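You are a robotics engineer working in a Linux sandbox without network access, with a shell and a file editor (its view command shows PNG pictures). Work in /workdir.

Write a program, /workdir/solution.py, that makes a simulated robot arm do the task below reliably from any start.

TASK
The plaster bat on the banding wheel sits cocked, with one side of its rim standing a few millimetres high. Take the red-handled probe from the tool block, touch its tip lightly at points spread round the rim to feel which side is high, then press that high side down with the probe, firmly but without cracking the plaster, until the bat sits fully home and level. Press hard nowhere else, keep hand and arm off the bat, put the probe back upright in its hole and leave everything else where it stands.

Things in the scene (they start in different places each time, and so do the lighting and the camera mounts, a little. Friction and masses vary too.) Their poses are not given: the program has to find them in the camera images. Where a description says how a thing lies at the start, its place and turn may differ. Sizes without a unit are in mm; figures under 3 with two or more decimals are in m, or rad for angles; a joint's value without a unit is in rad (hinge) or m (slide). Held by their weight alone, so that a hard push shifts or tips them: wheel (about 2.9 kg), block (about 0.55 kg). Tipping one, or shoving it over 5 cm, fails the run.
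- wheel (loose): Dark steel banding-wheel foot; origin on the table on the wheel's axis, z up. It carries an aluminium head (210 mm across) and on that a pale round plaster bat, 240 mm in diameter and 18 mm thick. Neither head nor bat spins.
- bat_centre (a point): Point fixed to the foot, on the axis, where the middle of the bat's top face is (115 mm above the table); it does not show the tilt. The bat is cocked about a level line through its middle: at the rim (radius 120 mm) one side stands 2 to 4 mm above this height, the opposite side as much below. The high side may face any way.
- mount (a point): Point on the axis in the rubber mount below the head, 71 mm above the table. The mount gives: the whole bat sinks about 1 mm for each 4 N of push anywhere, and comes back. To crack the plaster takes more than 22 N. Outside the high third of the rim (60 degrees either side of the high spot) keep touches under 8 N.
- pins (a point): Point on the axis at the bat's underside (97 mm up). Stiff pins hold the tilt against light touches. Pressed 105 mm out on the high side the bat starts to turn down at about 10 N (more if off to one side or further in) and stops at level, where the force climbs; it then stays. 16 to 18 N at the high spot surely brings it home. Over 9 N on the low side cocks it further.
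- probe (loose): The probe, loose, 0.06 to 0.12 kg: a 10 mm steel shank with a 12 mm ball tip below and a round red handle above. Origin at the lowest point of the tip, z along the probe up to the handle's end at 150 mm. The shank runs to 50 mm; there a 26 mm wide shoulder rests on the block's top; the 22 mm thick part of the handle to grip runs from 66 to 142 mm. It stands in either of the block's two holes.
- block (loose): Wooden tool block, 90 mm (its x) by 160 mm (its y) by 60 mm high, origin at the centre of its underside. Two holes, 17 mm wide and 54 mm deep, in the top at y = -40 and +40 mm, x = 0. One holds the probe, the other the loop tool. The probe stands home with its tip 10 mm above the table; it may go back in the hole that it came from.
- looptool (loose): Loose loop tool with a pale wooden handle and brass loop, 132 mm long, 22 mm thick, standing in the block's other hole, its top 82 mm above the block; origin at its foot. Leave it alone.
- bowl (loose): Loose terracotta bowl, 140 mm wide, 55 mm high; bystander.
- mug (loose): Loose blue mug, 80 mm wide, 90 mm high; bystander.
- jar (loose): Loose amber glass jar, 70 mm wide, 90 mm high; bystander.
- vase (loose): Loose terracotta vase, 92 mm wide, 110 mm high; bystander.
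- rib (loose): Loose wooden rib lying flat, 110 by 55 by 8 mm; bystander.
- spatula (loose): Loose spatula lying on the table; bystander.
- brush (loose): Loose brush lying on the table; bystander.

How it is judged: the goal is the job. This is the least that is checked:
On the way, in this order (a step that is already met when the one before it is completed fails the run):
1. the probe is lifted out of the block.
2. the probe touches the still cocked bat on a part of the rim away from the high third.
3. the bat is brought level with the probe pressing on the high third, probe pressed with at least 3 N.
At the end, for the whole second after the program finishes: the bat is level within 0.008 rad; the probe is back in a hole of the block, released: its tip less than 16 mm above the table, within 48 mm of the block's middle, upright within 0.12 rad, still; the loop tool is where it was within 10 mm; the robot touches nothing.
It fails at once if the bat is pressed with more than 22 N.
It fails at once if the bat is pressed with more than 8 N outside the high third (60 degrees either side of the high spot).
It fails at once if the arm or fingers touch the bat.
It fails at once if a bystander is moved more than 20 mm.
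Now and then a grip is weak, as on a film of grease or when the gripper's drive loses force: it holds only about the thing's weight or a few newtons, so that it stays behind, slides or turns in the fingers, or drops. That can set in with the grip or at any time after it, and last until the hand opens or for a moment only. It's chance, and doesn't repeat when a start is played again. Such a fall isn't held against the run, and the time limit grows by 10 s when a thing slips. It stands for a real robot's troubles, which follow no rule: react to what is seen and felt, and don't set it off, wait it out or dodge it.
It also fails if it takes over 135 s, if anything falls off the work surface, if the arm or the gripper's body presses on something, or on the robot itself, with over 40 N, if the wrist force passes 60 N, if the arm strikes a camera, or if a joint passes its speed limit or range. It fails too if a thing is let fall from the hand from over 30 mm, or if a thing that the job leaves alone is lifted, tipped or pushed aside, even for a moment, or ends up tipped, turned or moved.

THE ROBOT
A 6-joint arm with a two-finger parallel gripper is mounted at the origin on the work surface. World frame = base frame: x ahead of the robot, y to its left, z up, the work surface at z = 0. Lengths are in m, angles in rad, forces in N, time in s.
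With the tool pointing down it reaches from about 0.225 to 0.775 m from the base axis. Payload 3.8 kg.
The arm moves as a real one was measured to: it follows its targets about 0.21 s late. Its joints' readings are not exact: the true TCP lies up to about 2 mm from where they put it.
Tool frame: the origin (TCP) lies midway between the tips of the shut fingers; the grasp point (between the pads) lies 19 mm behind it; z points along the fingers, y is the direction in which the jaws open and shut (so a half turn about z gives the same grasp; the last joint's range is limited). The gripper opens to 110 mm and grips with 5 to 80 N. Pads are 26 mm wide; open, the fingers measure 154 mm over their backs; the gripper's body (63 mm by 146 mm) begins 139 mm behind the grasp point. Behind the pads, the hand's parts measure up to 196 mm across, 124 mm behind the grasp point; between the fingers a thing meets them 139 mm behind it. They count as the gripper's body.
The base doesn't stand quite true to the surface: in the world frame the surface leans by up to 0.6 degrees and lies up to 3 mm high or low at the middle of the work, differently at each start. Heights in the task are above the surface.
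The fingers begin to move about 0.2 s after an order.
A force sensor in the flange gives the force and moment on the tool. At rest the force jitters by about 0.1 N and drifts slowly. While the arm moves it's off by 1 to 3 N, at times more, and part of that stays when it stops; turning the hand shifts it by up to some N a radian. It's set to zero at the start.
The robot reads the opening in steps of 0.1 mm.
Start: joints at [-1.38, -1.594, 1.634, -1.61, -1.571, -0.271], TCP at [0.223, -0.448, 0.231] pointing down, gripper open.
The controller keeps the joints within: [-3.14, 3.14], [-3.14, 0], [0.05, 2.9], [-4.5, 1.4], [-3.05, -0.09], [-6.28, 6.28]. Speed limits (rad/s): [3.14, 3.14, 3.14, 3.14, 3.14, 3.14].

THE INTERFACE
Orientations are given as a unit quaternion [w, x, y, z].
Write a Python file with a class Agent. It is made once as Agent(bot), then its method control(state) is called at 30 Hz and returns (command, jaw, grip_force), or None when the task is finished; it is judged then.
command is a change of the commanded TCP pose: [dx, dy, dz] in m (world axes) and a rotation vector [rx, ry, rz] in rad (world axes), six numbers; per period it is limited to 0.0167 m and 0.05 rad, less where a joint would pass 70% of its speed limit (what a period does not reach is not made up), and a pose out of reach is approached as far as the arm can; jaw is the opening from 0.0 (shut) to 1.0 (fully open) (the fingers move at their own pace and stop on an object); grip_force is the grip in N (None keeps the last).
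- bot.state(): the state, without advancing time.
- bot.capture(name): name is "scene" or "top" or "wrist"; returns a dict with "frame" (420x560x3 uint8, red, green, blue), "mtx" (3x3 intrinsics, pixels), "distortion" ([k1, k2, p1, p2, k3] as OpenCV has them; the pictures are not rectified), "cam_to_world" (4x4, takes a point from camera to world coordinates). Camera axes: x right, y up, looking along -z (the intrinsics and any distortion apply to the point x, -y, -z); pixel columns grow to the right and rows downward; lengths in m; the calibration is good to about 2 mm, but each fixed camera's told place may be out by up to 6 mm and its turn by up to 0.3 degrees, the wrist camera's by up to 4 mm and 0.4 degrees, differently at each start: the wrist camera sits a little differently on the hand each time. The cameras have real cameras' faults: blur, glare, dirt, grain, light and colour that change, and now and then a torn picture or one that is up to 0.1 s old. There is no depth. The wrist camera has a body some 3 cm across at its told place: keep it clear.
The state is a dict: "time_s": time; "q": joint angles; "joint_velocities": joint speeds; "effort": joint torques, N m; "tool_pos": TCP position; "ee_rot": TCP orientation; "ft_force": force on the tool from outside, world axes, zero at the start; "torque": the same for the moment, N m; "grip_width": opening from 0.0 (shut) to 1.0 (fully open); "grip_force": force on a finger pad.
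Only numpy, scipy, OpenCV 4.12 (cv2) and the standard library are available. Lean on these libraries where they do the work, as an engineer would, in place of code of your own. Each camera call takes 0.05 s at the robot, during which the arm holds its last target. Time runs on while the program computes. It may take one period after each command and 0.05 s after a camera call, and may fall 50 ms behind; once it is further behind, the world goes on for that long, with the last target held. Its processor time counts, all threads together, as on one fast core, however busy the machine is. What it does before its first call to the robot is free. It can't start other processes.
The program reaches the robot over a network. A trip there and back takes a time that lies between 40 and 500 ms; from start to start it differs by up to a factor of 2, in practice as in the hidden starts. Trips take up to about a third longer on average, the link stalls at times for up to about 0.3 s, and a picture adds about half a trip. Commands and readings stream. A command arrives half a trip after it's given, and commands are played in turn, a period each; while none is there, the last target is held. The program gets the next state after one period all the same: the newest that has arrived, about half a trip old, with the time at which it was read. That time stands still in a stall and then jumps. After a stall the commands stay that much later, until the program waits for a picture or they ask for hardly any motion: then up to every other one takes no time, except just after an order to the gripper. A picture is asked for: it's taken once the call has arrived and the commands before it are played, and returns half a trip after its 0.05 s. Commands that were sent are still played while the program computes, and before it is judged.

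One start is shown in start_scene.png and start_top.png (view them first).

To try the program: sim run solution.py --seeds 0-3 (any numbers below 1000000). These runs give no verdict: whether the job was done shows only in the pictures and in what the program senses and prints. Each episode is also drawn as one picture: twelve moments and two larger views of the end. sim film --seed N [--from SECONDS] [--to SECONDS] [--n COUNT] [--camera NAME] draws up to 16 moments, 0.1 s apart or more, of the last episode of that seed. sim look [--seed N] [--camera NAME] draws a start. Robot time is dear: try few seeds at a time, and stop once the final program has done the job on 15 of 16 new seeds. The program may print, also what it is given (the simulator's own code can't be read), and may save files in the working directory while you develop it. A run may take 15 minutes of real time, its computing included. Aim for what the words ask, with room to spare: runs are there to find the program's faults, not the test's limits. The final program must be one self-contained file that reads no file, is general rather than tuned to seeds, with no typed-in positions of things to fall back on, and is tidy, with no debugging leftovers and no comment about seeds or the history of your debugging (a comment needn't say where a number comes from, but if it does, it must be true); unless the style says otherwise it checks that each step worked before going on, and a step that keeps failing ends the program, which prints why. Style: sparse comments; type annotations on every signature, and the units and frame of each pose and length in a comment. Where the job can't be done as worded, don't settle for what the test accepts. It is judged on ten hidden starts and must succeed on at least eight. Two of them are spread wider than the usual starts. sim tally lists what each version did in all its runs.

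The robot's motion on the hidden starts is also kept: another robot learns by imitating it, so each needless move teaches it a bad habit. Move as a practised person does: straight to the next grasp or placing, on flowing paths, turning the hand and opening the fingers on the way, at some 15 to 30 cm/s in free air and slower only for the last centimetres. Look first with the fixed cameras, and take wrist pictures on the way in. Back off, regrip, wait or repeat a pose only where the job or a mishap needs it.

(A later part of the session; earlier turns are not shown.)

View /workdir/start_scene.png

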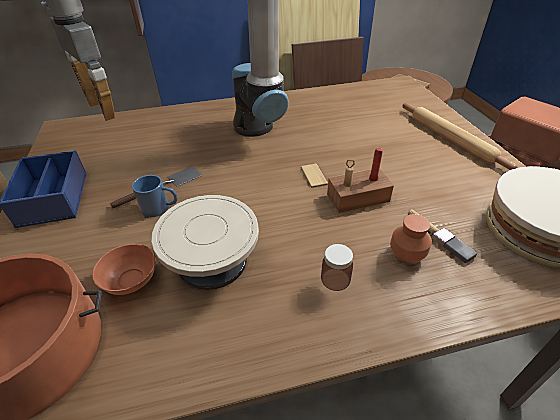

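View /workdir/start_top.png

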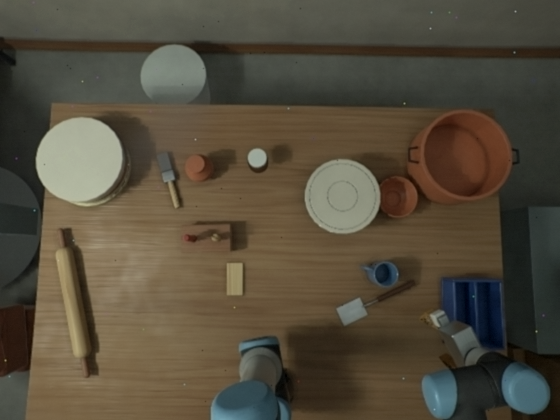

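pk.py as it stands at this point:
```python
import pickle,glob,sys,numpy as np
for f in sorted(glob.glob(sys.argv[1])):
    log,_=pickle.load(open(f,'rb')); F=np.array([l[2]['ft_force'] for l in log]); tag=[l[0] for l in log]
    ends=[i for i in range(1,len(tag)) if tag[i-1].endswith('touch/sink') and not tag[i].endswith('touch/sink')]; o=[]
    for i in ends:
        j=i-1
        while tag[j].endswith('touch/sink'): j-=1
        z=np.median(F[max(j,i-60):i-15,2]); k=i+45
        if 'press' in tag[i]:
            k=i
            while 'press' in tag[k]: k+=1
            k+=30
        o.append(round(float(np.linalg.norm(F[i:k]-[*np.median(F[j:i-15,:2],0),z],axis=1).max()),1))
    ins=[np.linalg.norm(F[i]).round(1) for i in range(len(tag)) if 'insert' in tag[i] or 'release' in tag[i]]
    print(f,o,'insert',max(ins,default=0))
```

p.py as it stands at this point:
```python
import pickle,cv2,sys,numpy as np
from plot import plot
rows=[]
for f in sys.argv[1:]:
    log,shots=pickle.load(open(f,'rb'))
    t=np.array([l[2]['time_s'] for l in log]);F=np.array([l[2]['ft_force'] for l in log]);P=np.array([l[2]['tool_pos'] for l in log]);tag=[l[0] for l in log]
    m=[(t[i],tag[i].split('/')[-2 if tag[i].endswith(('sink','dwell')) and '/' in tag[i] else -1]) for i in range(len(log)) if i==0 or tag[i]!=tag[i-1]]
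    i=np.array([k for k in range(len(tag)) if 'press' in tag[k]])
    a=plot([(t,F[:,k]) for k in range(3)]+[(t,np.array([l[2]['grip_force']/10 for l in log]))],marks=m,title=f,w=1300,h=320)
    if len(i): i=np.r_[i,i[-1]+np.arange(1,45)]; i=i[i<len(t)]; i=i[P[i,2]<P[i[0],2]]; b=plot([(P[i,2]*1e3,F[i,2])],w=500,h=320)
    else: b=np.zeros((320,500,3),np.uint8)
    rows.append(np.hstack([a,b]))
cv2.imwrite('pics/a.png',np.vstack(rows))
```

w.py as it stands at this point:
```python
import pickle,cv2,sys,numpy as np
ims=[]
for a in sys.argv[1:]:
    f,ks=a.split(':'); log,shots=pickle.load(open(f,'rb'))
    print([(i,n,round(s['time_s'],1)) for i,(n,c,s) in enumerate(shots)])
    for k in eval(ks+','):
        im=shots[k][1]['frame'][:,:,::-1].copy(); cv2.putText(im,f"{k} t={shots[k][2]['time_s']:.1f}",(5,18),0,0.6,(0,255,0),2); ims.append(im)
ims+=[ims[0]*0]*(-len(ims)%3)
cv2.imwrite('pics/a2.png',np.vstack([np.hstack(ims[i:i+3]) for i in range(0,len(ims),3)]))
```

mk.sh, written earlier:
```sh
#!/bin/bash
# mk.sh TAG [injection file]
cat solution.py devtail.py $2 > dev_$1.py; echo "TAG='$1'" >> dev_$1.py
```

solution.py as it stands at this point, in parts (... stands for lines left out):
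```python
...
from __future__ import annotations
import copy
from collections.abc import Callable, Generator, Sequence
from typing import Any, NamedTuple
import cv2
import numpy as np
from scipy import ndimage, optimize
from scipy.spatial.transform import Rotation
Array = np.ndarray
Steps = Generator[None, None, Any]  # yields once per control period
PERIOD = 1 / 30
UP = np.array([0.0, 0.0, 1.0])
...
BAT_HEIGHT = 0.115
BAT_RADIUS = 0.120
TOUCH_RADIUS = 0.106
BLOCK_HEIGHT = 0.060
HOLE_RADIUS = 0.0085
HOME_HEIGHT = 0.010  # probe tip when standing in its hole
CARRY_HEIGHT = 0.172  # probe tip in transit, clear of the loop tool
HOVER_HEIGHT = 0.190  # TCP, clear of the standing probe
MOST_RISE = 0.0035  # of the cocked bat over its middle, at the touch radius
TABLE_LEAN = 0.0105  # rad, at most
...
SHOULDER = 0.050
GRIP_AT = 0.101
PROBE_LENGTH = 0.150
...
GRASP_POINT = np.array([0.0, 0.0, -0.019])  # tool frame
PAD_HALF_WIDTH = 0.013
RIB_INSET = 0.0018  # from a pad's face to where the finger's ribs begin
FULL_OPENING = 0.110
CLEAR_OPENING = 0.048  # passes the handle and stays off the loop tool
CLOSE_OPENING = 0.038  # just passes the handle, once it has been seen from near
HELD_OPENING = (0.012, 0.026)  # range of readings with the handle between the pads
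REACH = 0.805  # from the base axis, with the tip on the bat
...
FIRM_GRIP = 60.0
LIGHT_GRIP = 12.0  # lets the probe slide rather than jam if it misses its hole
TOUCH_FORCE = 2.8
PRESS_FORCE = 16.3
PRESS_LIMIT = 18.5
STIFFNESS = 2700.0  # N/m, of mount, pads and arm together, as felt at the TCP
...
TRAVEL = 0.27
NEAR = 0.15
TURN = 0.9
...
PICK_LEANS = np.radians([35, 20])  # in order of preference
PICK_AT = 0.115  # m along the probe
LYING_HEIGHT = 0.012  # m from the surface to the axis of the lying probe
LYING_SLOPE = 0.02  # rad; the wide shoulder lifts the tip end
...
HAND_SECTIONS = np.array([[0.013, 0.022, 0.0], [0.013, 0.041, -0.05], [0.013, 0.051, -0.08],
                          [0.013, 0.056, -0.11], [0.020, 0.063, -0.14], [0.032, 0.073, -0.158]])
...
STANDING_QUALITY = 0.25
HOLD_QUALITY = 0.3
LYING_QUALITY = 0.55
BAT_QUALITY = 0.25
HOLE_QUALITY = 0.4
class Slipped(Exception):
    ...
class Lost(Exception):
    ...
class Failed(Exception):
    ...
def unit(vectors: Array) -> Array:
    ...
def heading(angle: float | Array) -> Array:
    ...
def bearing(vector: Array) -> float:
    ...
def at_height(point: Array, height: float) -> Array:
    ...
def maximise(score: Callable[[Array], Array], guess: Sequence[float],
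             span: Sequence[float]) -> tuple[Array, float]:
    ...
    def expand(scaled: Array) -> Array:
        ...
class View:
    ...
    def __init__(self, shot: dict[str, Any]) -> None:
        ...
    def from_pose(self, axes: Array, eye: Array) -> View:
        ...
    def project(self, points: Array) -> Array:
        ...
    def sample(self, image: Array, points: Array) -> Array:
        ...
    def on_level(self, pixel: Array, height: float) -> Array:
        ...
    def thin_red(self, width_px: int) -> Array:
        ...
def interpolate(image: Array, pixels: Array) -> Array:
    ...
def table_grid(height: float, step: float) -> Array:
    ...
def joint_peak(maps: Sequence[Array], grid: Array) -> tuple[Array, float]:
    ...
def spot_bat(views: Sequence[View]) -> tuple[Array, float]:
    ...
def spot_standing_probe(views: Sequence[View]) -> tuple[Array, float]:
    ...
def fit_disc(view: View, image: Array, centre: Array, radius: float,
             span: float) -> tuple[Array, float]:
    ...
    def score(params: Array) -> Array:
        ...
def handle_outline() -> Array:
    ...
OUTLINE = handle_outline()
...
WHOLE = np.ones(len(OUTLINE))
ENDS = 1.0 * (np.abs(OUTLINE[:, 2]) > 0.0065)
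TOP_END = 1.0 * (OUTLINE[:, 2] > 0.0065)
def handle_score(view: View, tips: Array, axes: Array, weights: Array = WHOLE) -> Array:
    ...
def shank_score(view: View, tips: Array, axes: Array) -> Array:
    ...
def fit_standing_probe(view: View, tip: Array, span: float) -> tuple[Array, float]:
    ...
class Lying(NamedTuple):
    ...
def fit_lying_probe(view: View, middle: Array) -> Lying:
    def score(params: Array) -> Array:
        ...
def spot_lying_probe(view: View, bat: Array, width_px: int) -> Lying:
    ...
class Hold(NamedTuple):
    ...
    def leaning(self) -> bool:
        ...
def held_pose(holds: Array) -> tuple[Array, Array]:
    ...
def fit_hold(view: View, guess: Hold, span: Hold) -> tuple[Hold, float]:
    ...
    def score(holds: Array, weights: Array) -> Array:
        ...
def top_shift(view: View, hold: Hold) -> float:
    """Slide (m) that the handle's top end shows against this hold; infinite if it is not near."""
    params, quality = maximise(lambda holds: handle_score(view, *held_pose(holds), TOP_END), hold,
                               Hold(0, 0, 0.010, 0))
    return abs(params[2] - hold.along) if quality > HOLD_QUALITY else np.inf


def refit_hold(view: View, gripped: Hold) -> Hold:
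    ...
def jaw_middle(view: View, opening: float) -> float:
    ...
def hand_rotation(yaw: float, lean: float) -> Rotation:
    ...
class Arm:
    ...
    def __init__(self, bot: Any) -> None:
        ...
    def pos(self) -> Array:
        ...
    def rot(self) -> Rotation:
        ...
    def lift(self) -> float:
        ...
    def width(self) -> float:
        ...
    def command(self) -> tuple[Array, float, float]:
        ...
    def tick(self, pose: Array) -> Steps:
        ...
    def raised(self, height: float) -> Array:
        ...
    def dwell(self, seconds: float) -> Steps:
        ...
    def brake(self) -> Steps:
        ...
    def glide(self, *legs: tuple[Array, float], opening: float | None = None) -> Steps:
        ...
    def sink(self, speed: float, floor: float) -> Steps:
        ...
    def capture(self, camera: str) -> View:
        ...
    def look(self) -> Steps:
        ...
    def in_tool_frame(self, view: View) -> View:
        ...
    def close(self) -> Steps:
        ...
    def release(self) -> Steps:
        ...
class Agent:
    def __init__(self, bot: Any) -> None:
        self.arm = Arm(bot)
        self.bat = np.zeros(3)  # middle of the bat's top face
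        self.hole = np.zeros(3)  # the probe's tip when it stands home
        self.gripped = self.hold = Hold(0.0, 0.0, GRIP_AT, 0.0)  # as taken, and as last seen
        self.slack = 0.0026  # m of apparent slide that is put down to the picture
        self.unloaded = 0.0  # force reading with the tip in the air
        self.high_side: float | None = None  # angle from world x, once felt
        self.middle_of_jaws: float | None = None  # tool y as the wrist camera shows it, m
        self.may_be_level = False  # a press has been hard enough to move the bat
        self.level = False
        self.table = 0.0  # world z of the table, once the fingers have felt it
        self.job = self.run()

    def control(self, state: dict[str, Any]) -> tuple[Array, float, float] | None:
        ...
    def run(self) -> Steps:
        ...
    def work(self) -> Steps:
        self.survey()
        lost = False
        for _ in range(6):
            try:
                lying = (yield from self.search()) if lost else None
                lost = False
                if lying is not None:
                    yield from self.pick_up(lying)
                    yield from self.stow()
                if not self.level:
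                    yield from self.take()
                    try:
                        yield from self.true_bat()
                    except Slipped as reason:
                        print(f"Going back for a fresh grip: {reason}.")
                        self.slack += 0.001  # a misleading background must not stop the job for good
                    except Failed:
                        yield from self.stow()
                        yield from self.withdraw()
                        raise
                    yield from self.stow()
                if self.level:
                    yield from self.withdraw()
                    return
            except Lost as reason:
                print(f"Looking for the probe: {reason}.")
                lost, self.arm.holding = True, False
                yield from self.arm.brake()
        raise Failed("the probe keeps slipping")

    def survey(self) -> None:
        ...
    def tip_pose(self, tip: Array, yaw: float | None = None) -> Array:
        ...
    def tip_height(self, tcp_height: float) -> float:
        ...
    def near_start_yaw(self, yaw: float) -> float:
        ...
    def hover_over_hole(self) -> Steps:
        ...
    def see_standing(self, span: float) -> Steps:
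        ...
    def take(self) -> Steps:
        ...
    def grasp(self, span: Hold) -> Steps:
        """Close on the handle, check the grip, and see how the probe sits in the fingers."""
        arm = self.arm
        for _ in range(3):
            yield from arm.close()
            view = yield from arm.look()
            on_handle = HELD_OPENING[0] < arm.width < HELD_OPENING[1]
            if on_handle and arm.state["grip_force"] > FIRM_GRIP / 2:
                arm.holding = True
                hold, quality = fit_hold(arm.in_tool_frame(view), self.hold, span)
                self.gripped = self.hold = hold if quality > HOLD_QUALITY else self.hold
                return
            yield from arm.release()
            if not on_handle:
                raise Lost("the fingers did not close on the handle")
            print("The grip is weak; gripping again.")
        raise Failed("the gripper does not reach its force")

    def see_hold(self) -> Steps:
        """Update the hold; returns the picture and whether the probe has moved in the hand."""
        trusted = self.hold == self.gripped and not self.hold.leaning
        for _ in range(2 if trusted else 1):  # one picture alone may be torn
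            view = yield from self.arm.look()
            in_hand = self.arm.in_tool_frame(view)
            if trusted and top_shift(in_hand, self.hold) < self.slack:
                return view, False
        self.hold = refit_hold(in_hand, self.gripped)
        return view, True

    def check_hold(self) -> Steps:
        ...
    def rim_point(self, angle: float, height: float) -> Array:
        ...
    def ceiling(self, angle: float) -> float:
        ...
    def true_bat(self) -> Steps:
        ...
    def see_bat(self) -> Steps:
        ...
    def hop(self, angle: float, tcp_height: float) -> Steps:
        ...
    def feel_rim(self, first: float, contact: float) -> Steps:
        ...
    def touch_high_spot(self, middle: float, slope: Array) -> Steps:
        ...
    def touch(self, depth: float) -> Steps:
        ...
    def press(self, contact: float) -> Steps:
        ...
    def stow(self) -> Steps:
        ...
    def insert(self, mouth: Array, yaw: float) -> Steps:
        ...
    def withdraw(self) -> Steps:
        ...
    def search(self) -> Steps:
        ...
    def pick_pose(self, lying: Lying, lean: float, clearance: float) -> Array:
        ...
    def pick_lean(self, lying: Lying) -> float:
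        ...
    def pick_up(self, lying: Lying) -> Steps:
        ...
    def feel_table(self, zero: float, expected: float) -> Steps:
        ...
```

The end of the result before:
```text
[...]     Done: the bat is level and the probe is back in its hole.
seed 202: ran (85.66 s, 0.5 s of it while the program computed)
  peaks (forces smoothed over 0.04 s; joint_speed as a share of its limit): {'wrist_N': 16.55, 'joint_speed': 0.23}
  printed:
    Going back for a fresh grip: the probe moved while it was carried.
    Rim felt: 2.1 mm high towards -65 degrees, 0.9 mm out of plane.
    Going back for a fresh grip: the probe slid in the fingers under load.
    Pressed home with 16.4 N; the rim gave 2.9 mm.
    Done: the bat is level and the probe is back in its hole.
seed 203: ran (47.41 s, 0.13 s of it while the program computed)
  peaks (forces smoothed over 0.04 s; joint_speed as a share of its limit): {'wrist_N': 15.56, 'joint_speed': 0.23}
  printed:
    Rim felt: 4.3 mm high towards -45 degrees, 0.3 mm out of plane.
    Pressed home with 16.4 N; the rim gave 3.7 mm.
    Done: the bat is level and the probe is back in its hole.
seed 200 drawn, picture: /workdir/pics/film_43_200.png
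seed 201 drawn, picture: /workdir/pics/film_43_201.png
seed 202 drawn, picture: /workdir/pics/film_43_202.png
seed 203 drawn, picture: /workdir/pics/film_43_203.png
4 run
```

```bash
cd /workdir; sim film --seed 200 --from 40 --to 48 --n 16 --camera wrist; sim film --seed 200 --from 8 --to 40 --n 16 --camera wrist
```

View /workdir/pics/film_43_200.png

```text
picture: /workdir/pics/part_1_200.png
picture: /workdir/pics/part_2_200.png
```

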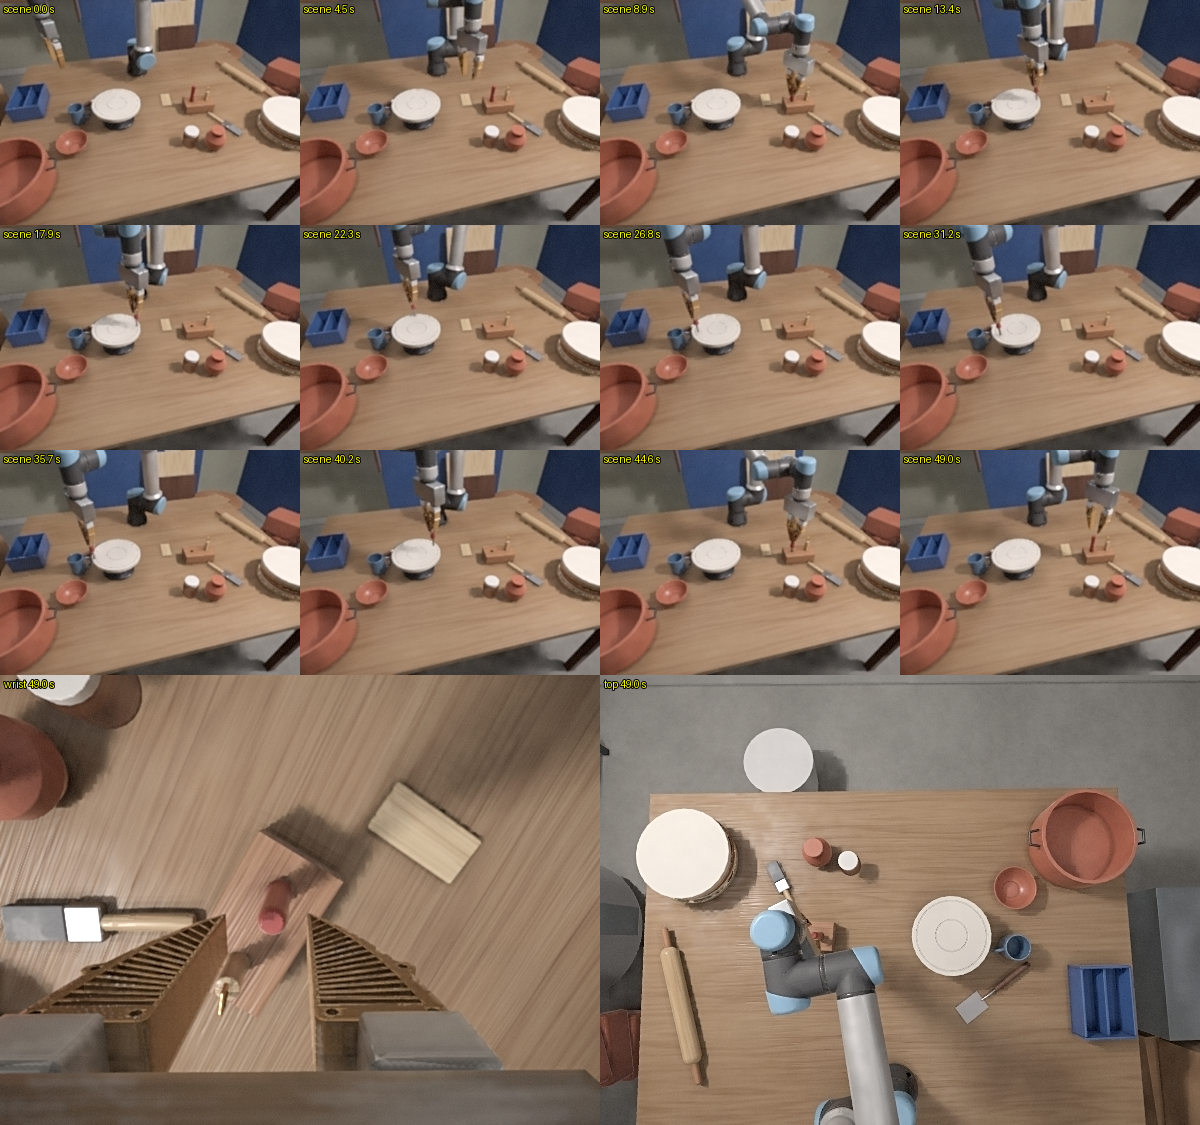

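View /workdir/pics/part_1_200.png

```bash
cd /workdir; sim film --seed 200 --from 43.5 --to 46.5 --n 16 --camera wrist; ./mk.sh E; sim run dev_E.py --seeds 200,202 2>&1 | tee outE.txt; python3 pk.py 'data/rE*'; python3 p.py data/rE*
```

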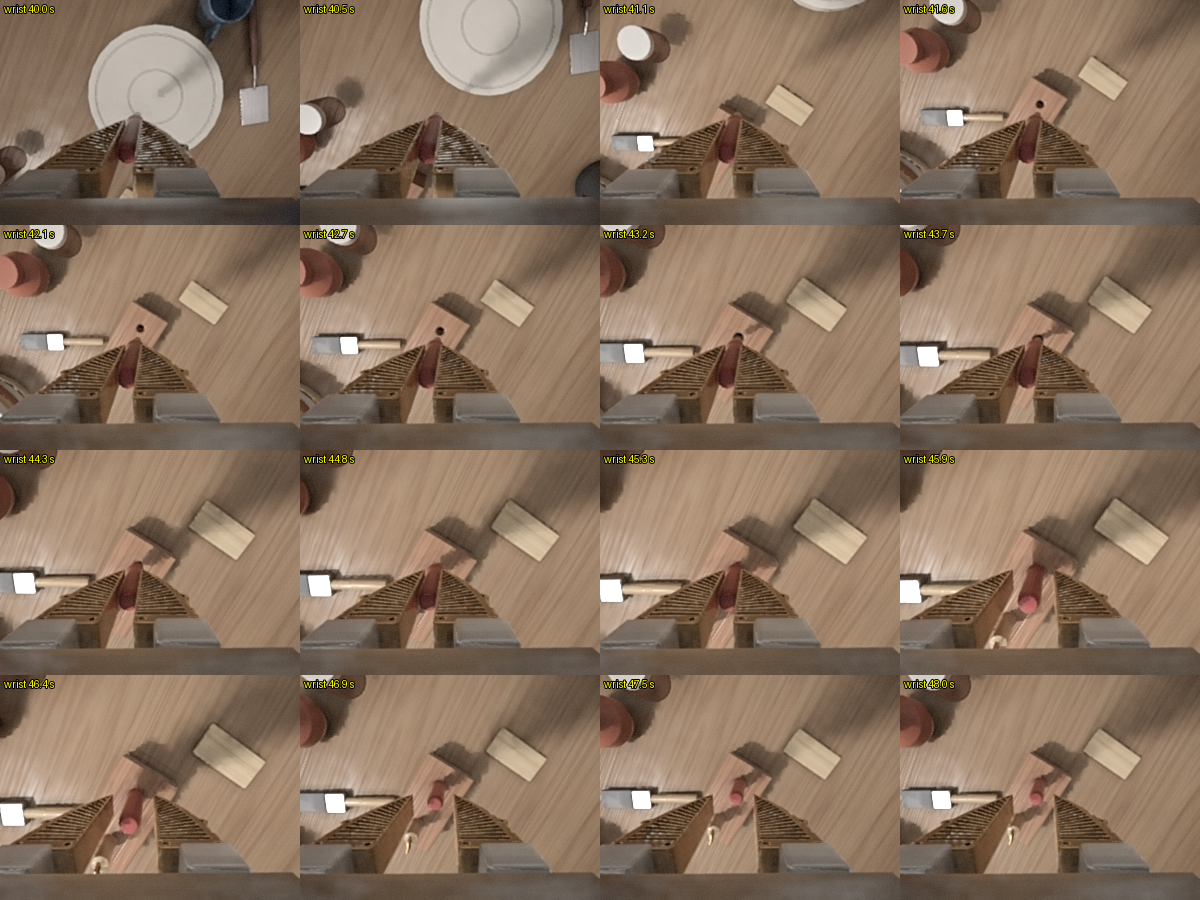

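```text
picture: /workdir/pics/part_3_200.png
seed 200: ran (49.09 s, 0.18 s of it while the program computed)
  peaks (forces smoothed over 0.04 s; joint_speed as a share of its limit): {'wrist_N': 15.5, 'joint_speed': 0.24}
  printed:
    [1.5]    fit_disc [ 468.  -188.6  115. ] q=0.75
    [1.5]    spot_bat [ 468.  -188.6  115. ] q=0.30
    [1.5]    spot_standing_probe [476. 224.  10.] q=0.24
    [5.5]    fit_standing_probe [482.9 220.9  10. ] q=0.73
    [5.5]    jaw_middle 1.24
    [8.0]    fit_hold [  0.    1.5 101.    4.1] q=0.72
    [11.3]    top_shift 0.5
    [11.3]    fit_disc [ 473.4 -184.6  115. ] q=0.64
    [17.1]    touch tip z 112.06 zero -0.56 at [476.1 -79.8]
    [21.7]    touch tip z 114.39 zero -0.81 at [ 366.3 -181.9]
    [25.6]    touch tip z 118.59 zero -1.38 at [ 468.4 -291.6]
    [29.4]    touch tip z 115.78 zero -0.48 at [ 578.2 -189.6]
    [29.4] Rim felt: 3.3 mm high towards -80 degrees, 0.5 mm out of plane.
    [31.8]    top_shift 0.4
    [33.8]    touch tip z 118.48 zero -1.36 at [ 490.5 -290.1]
    [38.0] Pressed home with 16.3 N; the rim gave 2.8 mm.
    [41.7]    top_shift 0.5
    [41.7]    fit_disc [483.9 220.9  60. ] q=0.86
    [47.6]    fit_standing_probe [484.  220.7  10. ] q=0.74
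    [47.6] Done: the bat is level and the probe is back in its hole.
    [47.6] data/rE_45003.pkl
seed 202: ran (50.61 s, 0.28 s of it while the program computed)
  peaks (forces smoothed over 0.04 s; joint_speed as a share of its limit): {'wrist_N': 16.84, 'joint_speed': 0.23}
  printed:
    [1.4]    fit_disc [ 481.1 -138.1  115. ] q=0.69
    [1.4]    spot_bat [ 481.1 -138.1  115. ] q=0.30
    [1.4]    spot_standing_probe [552. 304.  10.] q=0.18
    [5.8]    fit_standing_probe [553.4 311.4  10. ] q=0.69
    [5.8]    jaw_middle 2.11
    [8.3]    fit_hold [ -0.    1.8 101.    7.6] q=0.76
    [11.8]    top_shift 2.2
    [11.8]    fit_disc [ 477.9 -134.6  115. ] q=0.69
    [17.9]    touch tip z 111.18 zero -0.18 at [493.5 -31.4]
    [23.0]    touch tip z 111.91 zero -1.33 at [ 372.  -119.2]
    [27.1]    touch tip z 115.60 zero -0.68 at [ 459.8 -240.8]
    [30.8]    touch tip z 114.97 zero -0.88 at [ 581.3 -152.9]
    [30.8] Rim felt: 2.7 mm high towards -64 degrees, -0.1 mm out of plane.
    [32.9]    top_shift 2.1
    [34.9]    touch tip z 116.03 zero -0.85 at [ 522.4 -231.7]
    [39.4] Pressed home with 16.3 N; the rim gave 3.2 mm.
    [43.2]    top_shift 2.1
    [43.2]    fit_disc [552.8 311.4  60. ] q=0.92
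    [49.1]    fit_standing_probe [553.1 310.7  10. ] q=0.69
    [49.1] Done: the bat is level and the probe is back in its hole.
    [49.1] data/rE_45555.pkl
seed 200 drawn, picture: /workdir/pics/film_45_200.png
seed 202 drawn, picture: /workdir/pics/film_45_202.png
2 run
data/rE_45003.pkl [4.4, 4.4, 4.8, 3.9, 17.6] insert 2.1
data/rE_45555.pkl [4.1, 4.1, 4.2, 4.0, 17.3] insert 2.6
```

```bash
cd /workdir; python3 - <<'E'
import cv2,numpy as np
rows=[]
for f in ('part_2_200','part_1_200','part_3_200'):
    im=cv2.imread(f'pics/{f}.png'); t=[]
    for i in range(16):
        c=im[(i//4)*225:(i//4+1)*225,(i%4)*300:(i%4+1)*300]
        x=cv2.resize(c[100:180,112:152],None,fx=2.9,fy=2.9,interpolation=cv2.INTER_CUBIC); x[:14,:80]=c[:14,:80]; x[::,0]=255; x[181,::3]=(0,255,0); t.append(x)
    rows.append(np.hstack(t))
cv2.imwrite('pics/a2.png',np.vstack(rows))
E
python3 h.py 'data/rE*.pkl' | head -2; python3 w.py data/rE_45555.pkl:4,5,7 >/dev/null; cp pics/a2.png pics/a3.png;  python3 - <<'E'
import cv2,numpy as np
rows=[]
for f in ('part_2_200','part_1_200','part_3_200'):
    im=cv2.imread(f'/workdir/pics/{f}.png'); t=[]
    for i in range(16):
        c=im[(i//4)*225:(i//4+1)*225,(i%4)*300:(i%4+1)*300]
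        x=cv2.resize(c[100:180,112:152],None,fx=2.9,fy=2.9,interpolation=cv2.INTER_CUBIC); x[:14,:80]=c[:14,:80]; x[::,0]=255; x[181,::3]=(0,255,0); t.append(x)
    rows.append(np.hstack(t))
cv2.imwrite('/workdir/pics/a2.png',np.vstack(rows))
E
```

View /workdir/pics/a2.png

View /workdir/pics/a3.png

```text
rE_45003.pkl |0.72 0.3(0.8) 0.5(0.9) 0.5(0.8) 0.6(0.9)
rE_45555.pkl |0.76 0.3(0.8) 2.3(0.9)[102.8   6.9] 2.3(0.9)[102.7   6.9] 2.1(0.9)
```

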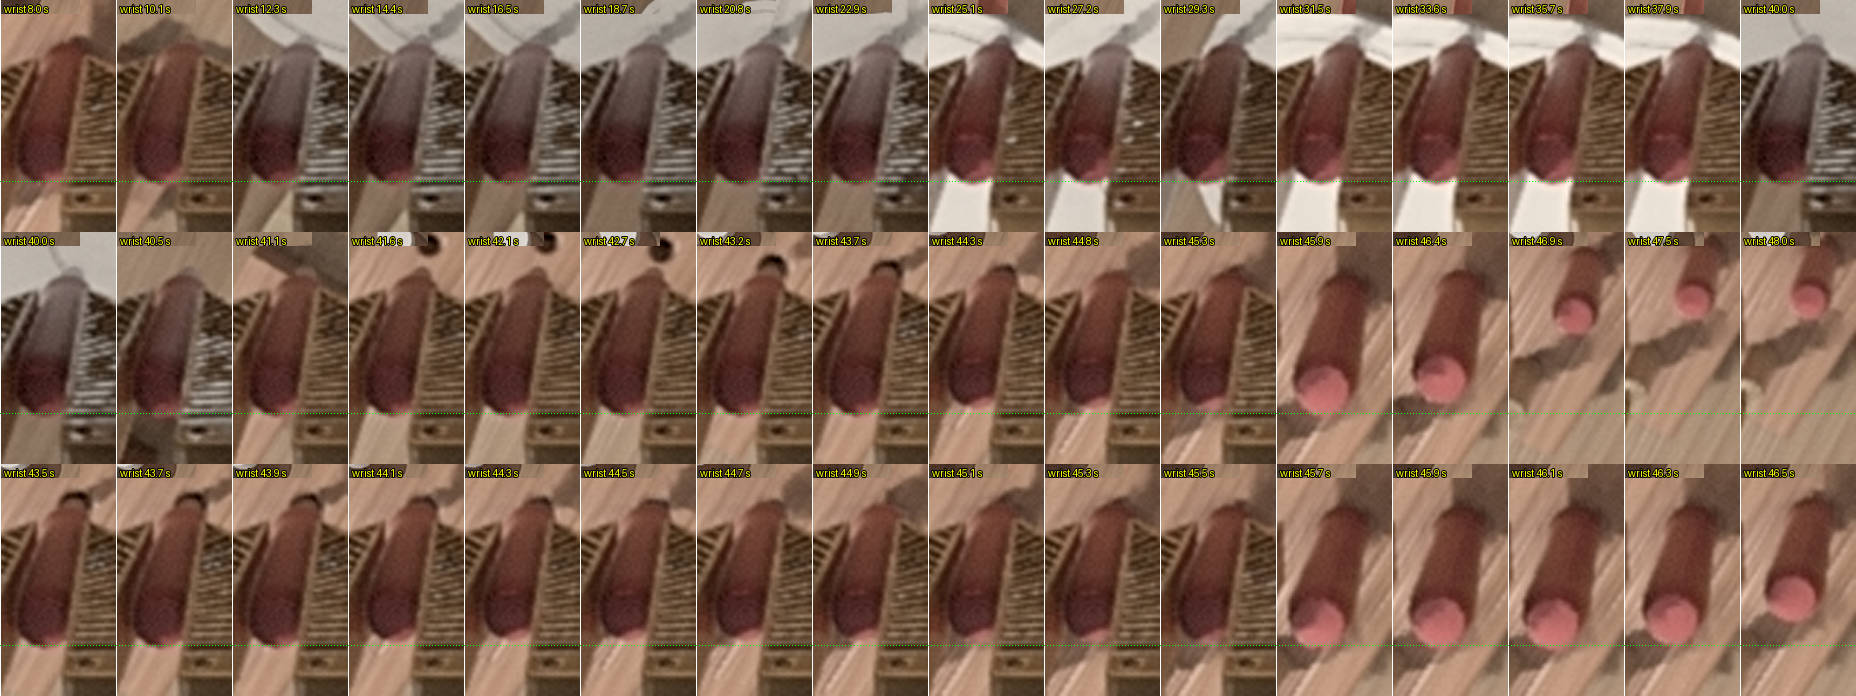

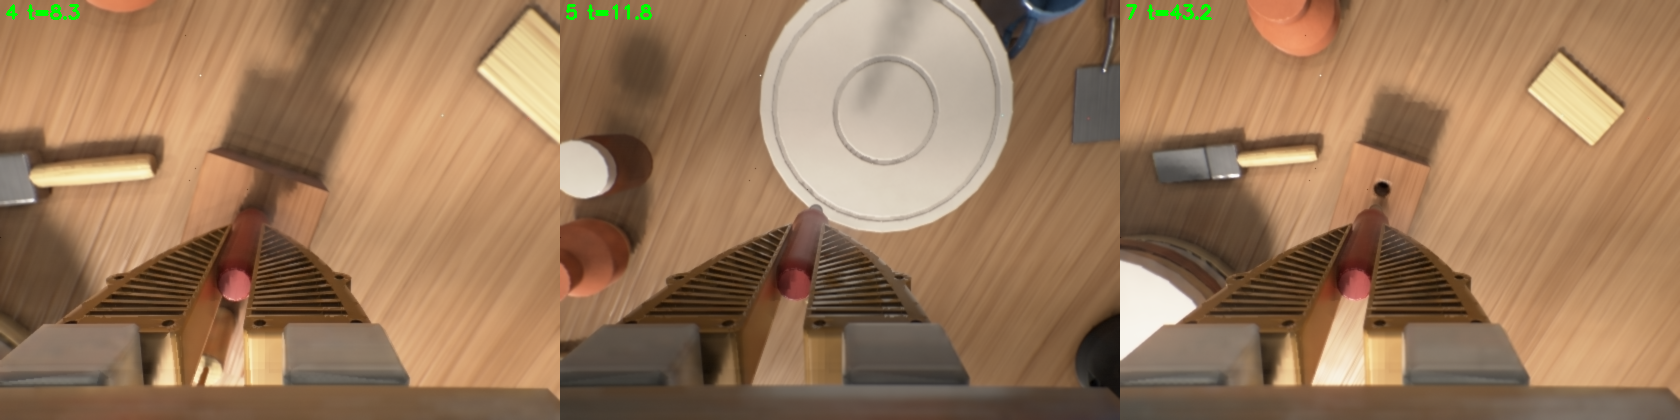

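```bash
cd /workdir; python3 - <<'E'
import pickle,cv2,numpy as np
from solution import View
rows=[]
for f in ('rE_45555','rD_44542'):
    log,shots=pickle.load(open(f'data/{f}.pkl','rb')); sl=np.s_[255:320,210:265]
    r=[shots[k][1]['frame'][sl][:,:,::-1] for k in (4,5,7)]+[np.dstack([np.clip(View(shots[k][1]).redness*600+40,0,255)[sl]]*3).astype(np.uint8) for k in (4,5,7)]
    im=cv2.resize(np.hstack(r),None,fx=5.5,fy=5.5,interpolation=cv2.INTER_CUBIC); im[::55,::4]=(0,255,0); rows.append(im)
    print([round(l[2]['ft_force'][2],1) for l in log if 'true_bat/glide' in l[0]][:60:3])
cv2.imwrite('pics/a2.png',np.vstack(rows))
E
```

View /workdir/pics/a2.png

```text
[np.float64(-0.2), np.float64(0.5), np.float64(0.4), np.float64(0.3), np.float64(0.3), np.float64(-1.2), np.float64(-1.2), np.float64(-1.4), np.float64(-2.6), np.float64(-2.2), np.float64(-1.6), np.float64(-2.7), np.float64(-1.7), np.float64(-3.1), np.float64(-2.1), np.float64(0.5), np.float64(0.1), np.float64(0.3), np.float64(-0.5), np.float64(-2.6)]
[np.float64(0.4), np.float64(0.8), np.float64(0.7), np.float64(0.8), np.float64(0.7), np.float64(0.1), np.float64(-1.3), np.float64(-0.9), np.float64(-1.7), np.float64(-2.8), np.float64(-2.2), np.float64(-2.3), np.float64(-2.0), np.float64(-0.9), np.float64(-1.6), np.float64(1.2), np.float64(-1.0), np.float64(-1.0), np.float64(-1.7), np.float64(-1.2)]
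```

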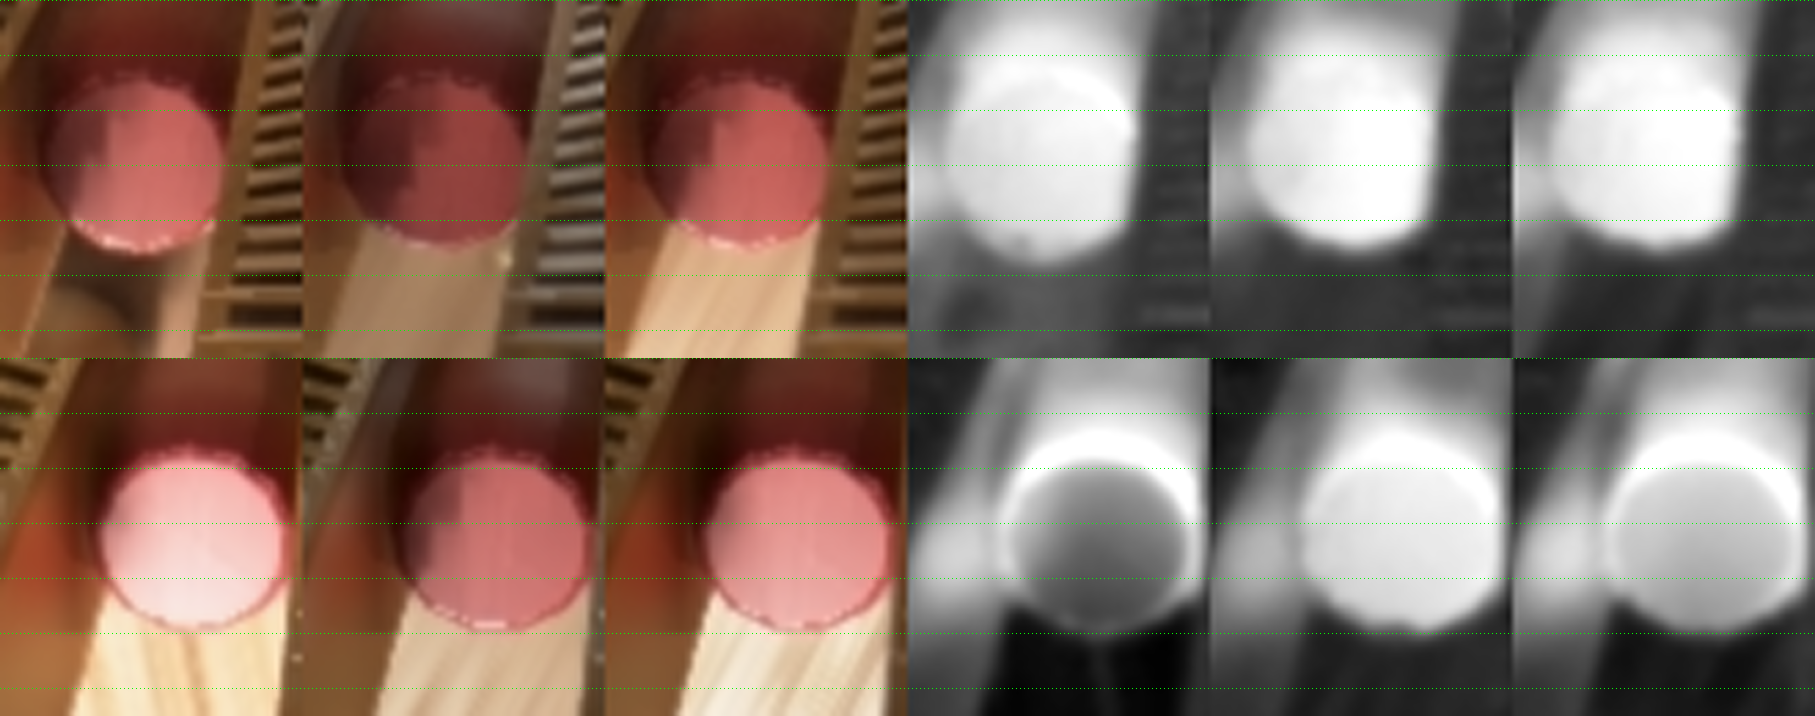

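```bash
cd /workdir; python3 - <<'E'
s=open('solution.py').read()
def rep(a,b):
    global s
    assert s.count(a)==1,(s.count(a),a)
    s=s.replace(a,b)
rep("return abs(params[2] - hold.along) if quality","return params[2] - hold.along if quality")
rep('''            if trusted and top_shift(in_hand, self.hold) < self.slack:
                return view, False
''','''            shift = top_shift(in_hand, self.hold) if trusted else np.inf
            # The picture at the grasp, among shadows, is the least exact to compare with.
            excess = abs(shift) - 0.0015 if self.last_shift is None else abs(shift - self.last_shift)
            if excess < self.slack:
                self.last_shift = shift
                return view, False
''')
rep('''        self.unloaded = 0.0  #''','''        self.last_shift: float | None = None  # m of apparent slide at the last check of this grip
        self.unloaded = 0.0  #''')
rep('''                arm.holding = True
''','''                arm.holding, self.last_shift = True, None
''')
rep("self.slack += 0.001 ","self.slack += 0.0015 ")
open('solution.py','w').write(s)
E
awk 'length>110' solution.py; md5sum solution.py; sim run solution.py --seeds 300-303 2>&1 | tee f2.txt; sim run solution.py --seeds 304-307 2>&1 | tee -a f2.txt
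```

```text
6904a9afa1bc81bb33d2652abe9b8332  solution.py
seed 300: ran (50.84 s, 0.13 s of it while the program computed)
  peaks (forces smoothed over 0.04 s; joint_speed as a share of its limit): {'wrist_N': 16.69, 'joint_speed': 0.25}
  printed:
    Rim felt: 3.6 mm high towards 53 degrees, 0.2 mm out of plane.
    Pressed home with 16.3 N; the rim gave 3.5 mm.
    Done: the bat is level and the probe is back in its hole.
seed 301: ran (52.16 s, 0.17 s of it while the program computed)
  peaks (forces smoothed over 0.04 s; joint_speed as a share of its limit): {'wrist_N': 17.6, 'joint_speed': 0.24}
  printed:
    Rim felt: 3.5 mm high towards -173 degrees, -0.4 mm out of plane.
    Pressed home with 16.3 N; the rim gave 3.2 mm.
    Done: the bat is level and the probe is back in its hole.
seed 302: ran (51.73 s, 0.17 s of it while the program computed)
  peaks (forces smoothed over 0.04 s; joint_speed as a share of its limit): {'wrist_N': 16.06, 'joint_speed': 0.27}
  printed:
    The grip is weak; gripping again.
    Rim felt: 4.0 mm high towards 43 degrees, -0.0 mm out of plane.
    Pressed home with 16.3 N; the rim gave 3.4 mm.
    Done: the bat is level and the probe is back in its hole.
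seed 303: ran (48.68 s, 0.13 s of it while the program computed)
  peaks (forces smoothed over 0.04 s; joint_speed as a share of its limit): {'wrist_N': 14.48, 'joint_speed': 0.23}
  printed:
    Rim felt: 2.2 mm high towards 18 degrees, -0.4 mm out of plane.
    Pressed home with 16.4 N; the rim gave 2.0 mm.
    Done: the bat is level and the probe is back in its hole.
seed 300 drawn, picture: /workdir/pics/film_49_300.png
seed 301 drawn, picture: /workdir/pics/film_49_301.png
seed 302 drawn, picture: /workdir/pics/film_49_302.png
seed 303 drawn, picture: /workdir/pics/film_49_303.png
4 run
seed 304: ran (52.51 s, 0.19 s of it while the program computed)
  peaks (forces smoothed over 0.04 s; joint_speed as a share of its limit): {'wrist_N': 16.57, 'joint_speed': 0.24}
  printed:
    Rim felt: 2.6 mm high towards -100 degrees, 0.3 mm out of plane.
    Pressed home with 16.3 N; the rim gave 3.3 mm.
    Done: the bat is level and the probe is back in its hole.
seed 305: ran (54.59 s, 0.12 s of it while the program computed)
  peaks (forces smoothed over 0.04 s; joint_speed as a share of its limit): {'wrist_N': 16.19, 'joint_speed': 0.25}
  printed:
    Rim felt: 4.4 mm high towards 69 degrees, 0.3 mm out of plane.
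    Pressed home with 16.4 N; the rim gave 3.4 mm.
    Done: the bat is level and the probe is back in its hole.
seed 306: ran (52.13 s, 0.17 s of it while the program computed)
  peaks (forces smoothed over 0.04 s; joint_speed as a share of its limit): {'wrist_N': 16.6, 'joint_speed': 0.25}
  printed:
    Rim felt: 3.9 mm high towards 109 degrees, -0.2 mm out of plane.
    Pressed home with 16.3 N; the rim gave 3.1 mm.
    Done: the bat is level and the probe is back in its hole.
seed 307: ran (56.13 s, 0.23 s of it while the program computed)
  peaks (forces smoothed over 0.04 s; joint_speed as a share of its limit): {'wrist_N': 17.34, 'joint_speed': 0.22}
  printed:
    Rim felt: 2.7 mm high towards 156 degrees, -0.3 mm out of plane.
    Pressed home with 16.4 N; the rim gave 2.4 mm.
    Done: the bat is level and the probe is back in its hole.
seed 304 drawn, picture: /workdir/pics/film_53_304.png
seed 305 drawn, picture: /workdir/pics/film_53_305.png
seed 306 drawn, picture: /workdir/pics/film_53_306.png
seed 307 drawn, picture: /workdir/pics/film_53_307.png
4 run
```

```bash
cd /workdir; sim run solution.py --seeds 308-311 2>&1 | tee f3.txt; sim run solution.py --seeds 312-315 2>&1 | tee -a f3.txt
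```

```text
seed 308: ran (46.93 s, 0.21 s of it while the program computed)
  peaks (forces smoothed over 0.04 s; joint_speed as a share of its limit): {'wrist_N': 16.35, 'joint_speed': 0.23}
  printed:
    Rim felt: 2.3 mm high towards -110 degrees, -0.1 mm out of plane.
    Pressed home with 16.3 N; the rim gave 2.9 mm.
    Done: the bat is level and the probe is back in its hole.
seed 309: ran (52.33 s, 0.23 s of it while the program computed)
  peaks (forces smoothed over 0.04 s; joint_speed as a share of its limit): {'wrist_N': 16.29, 'joint_speed': 0.23}
  printed:
    Rim felt: 2.2 mm high towards -100 degrees, -0.1 mm out of plane.
    Pressed home with 16.3 N; the rim gave 3.2 mm.
    Done: the bat is level and the probe is back in its hole.
seed 310: ran (44.08 s, 0.18 s of it while the program computed)
  peaks (forces smoothed over 0.04 s; joint_speed as a share of its limit): {'wrist_N': 15.51, 'joint_speed': 0.26}
  printed:
    Rim felt: 3.4 mm high towards -82 degrees, 0.3 mm out of plane.
    Pressed home with 16.3 N; the rim gave 2.6 mm.
    Done: the bat is level and the probe is back in its hole.
seed 311: ran (46.53 s, 0.21 s of it while the program computed)
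  peaks (forces smoothed over 0.04 s; joint_speed as a share of its limit): {'wrist_N': 17.24, 'joint_speed': 0.25}
  printed:
    Rim felt: 2.5 mm high towards 126 degrees, -0.1 mm out of plane.
    Pressed home with 16.3 N; the rim gave 3.5 mm.
    Done: the bat is level and the probe is back in its hole.
seed 308 drawn, picture: /workdir/pics/film_57_308.png
seed 309 drawn, picture: /workdir/pics/film_57_309.png
seed 310 drawn, picture: /workdir/pics/film_57_310.png
seed 311 drawn, picture: /workdir/pics/film_57_311.png
4 run
seed 312: ran (49.11 s, 0.23 s of it while the program computed)
  peaks (forces smoothed over 0.04 s; joint_speed as a share of its limit): {'wrist_N': 17.7, 'joint_speed': 0.24}
  printed:
    Rim felt: 2.1 mm high towards 138 degrees, 0.8 mm out of plane.
    Pressed home with 16.4 N; the rim gave 3.0 mm.
    Done: the bat is level and the probe is back in its hole.
seed 313: ran (49.81 s, 0.28 s of it while the program computed)
  peaks (forces smoothed over 0.04 s; joint_speed as a share of its limit): {'wrist_N': 16.73, 'joint_speed': 0.22}
  printed:
    Rim felt: 3.5 mm high towards -42 degrees, 0.4 mm out of plane.
    Pressed home with 16.3 N; the rim gave 2.6 mm.
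    Done: the bat is level and the probe is back in its hole.
seed 314: ran (51.62 s, 0.14 s of it while the program computed)
  peaks (forces smoothed over 0.04 s; joint_speed as a share of its limit): {'wrist_N': 16.75, 'joint_speed': 0.24}
  printed:
    Rim felt: 2.1 mm high towards -108 degrees, 0.4 mm out of plane.
    Pressed home with 16.3 N; the rim gave 2.6 mm.
    Done: the bat is level and the probe is back in its hole.
seed 315: ran (51.37 s, 0.1 s of it while the program computed)
  peaks (forces smoothed over 0.04 s; joint_speed as a share of its limit): {'wrist_N': 16.7, 'joint_speed': 0.23}
  printed:
    Rim felt: 2.3 mm high towards -179 degrees, -0.3 mm out of plane.
    Pressed home with 16.4 N; the rim gave 2.7 mm.
    Done: the bat is level and the probe is back in its hole.
seed 312 drawn, picture: /workdir/pics/film_61_312.png
seed 313 drawn, picture: /workdir/pics/film_61_313.png
seed 314 drawn, picture: /workdir/pics/film_61_314.png
seed 315 drawn, picture: /workdir/pics/film_61_315.png
4 run
```

```bash
cd /workdir; python3 - <<'E'
import cv2,glob,numpy as np
t=[]
for s in range(300,316):
    im=cv2.imread(glob.glob(f'pics/film_*_{s}.png')[0])
    a=im[0:225,0:300][60:180]; b=im[450:675,900:1200][60:180]; w=cv2.resize(im[735:1035,160:410],(200,240))
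    x=np.hstack([np.vstack([a,b]),w]); cv2.putText(x,str(s),(3,14),0,0.5,(0,255,0),2); t.append(x)
cv2.imwrite('pics/a2.png',np.vstack([np.hstack(t[i:i+4]) for i in range(0,16,4)]))
E
md5sum solution.py; sim tally; grep -n -i "seed\|debug\|open(\|pickle" solution.py
```

View /workdir/pics/a2.png

```text
6904a9afa1bc81bb33d2652abe9b8332  solution.py
versions 1-5: 20 runs
version 6, dev_I1.py: 1 runs, on seeds 6; peak wrist force 24 N, highest fall 120 mm, largest shift of a thing to be left alone 0 mm
version 7, dev_I3.py: 1 runs, on seeds 8; peak wrist force 30 N, highest fall 83 mm, largest shift of a thing to be left alone 1 mm
version 8, dev_I1.py: 2 runs, on seeds 6,9; peak wrist force 17 N, highest fall 134 mm, largest shift of a thing to be left alone 0 mm
version 9, dev_I4.py: 2 runs, on seeds 10-11; peak wrist force 17 N, highest fall 117 mm, largest shift of a thing to be left alone 1 mm
version 10, dev_I4.py: 2 runs, on seeds 10,12; peak wrist force 17 N, highest fall 129 mm, largest shift of a thing to be left alone 1 mm
version 11, dev_I5.py: 2 runs, on seeds 13-14; peak wrist force 16 N, highest fall 0 mm, largest shift of a thing to be left alone 0 mm
version 12, dev_C.py: 4 runs, on seeds 100-103; peak wrist force 17 N, highest fall 2 mm, largest shift of a thing to be left alone 0 mm
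version 13, dev_D.py: 4 runs, on seeds 102,104-106; peak wrist force 17 N, highest fall 0 mm, largest shift of a thing to be left alone 0 mm
version 14, dev_V.py: 1 runs, on seeds 105; peak wrist force 16 N, highest fall 0 mm, largest shift of a thing to be left alone 0 mm
version 15, solution.py: 4 runs, on seeds 200-203; peak wrist force 28 N, highest fall 2 mm, largest shift of a thing to be left alone 0 mm
version 16, dev_E.py: 2 runs, on seeds 200,202; peak wrist force 17 N, highest fall 0 mm, largest shift of a thing to be left alone 0 mm
version 17, solution.py as it stands: 16 runs, on seeds 300-315; peak wrist force 18 N, highest fall 0 mm, largest shift of a thing to be left alone 0 mm
```

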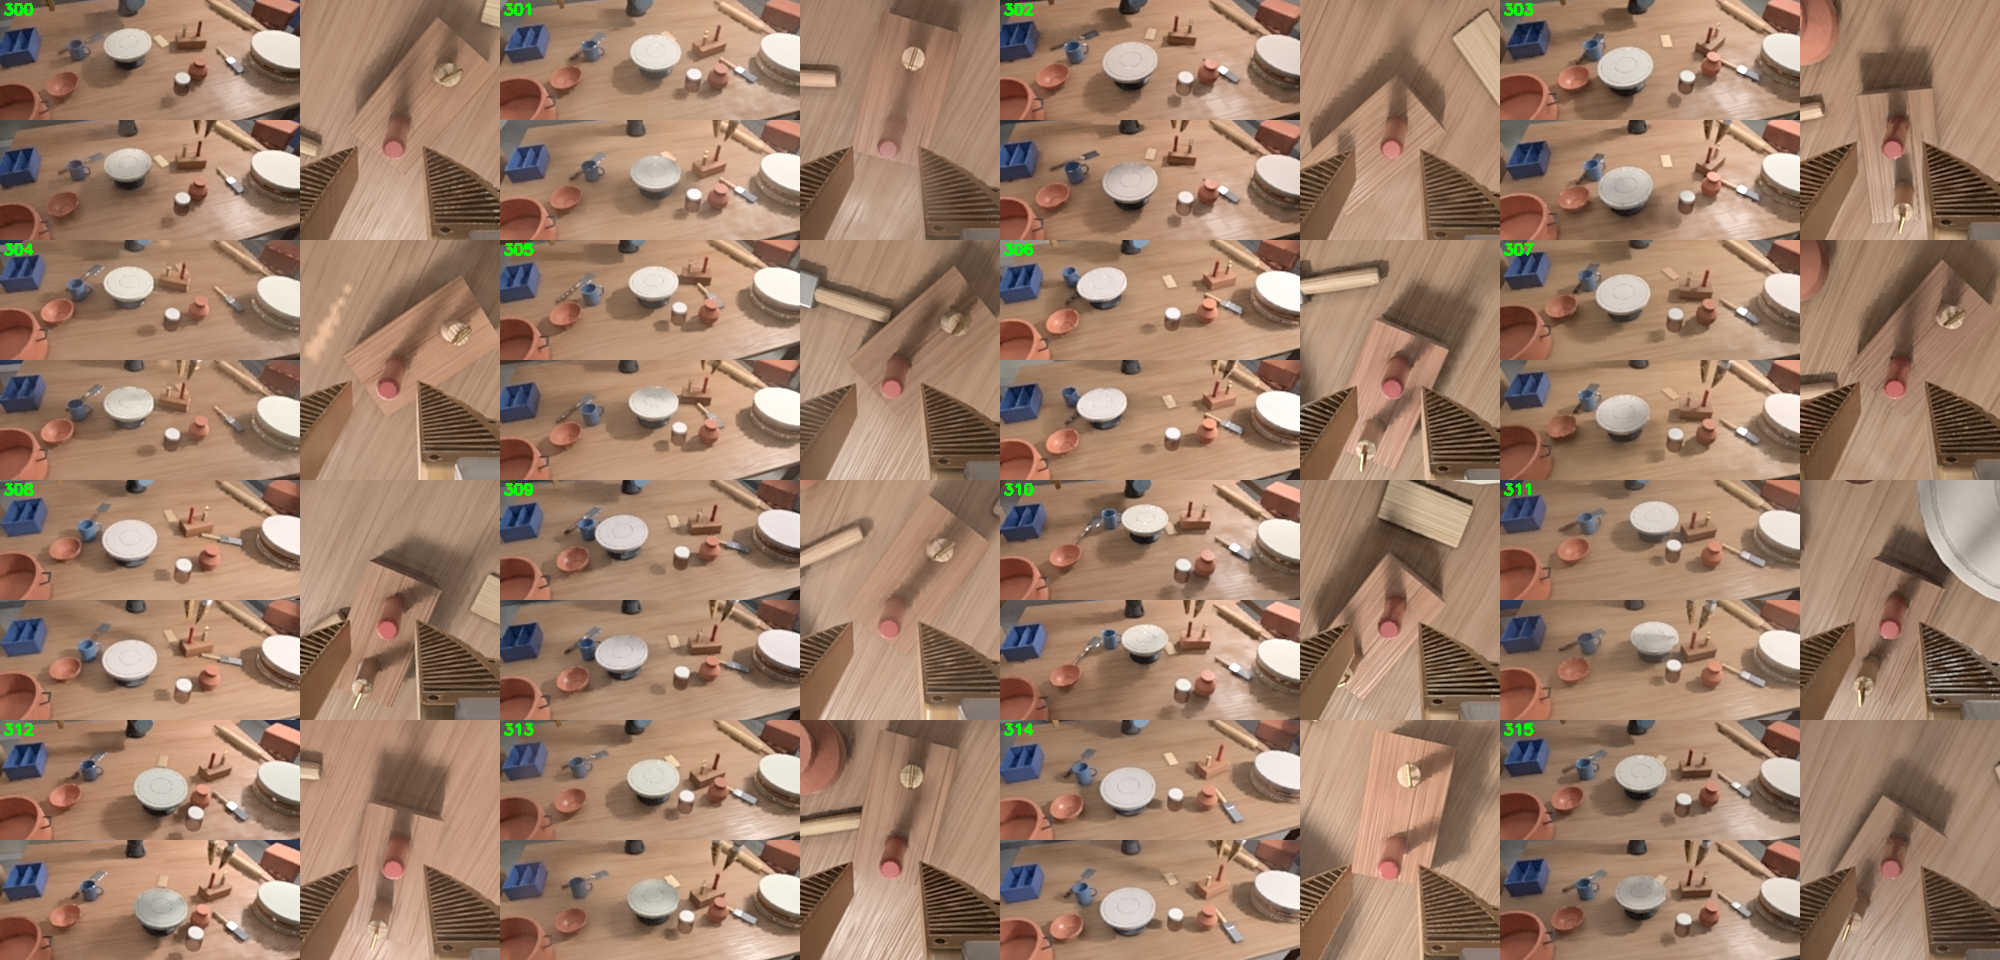

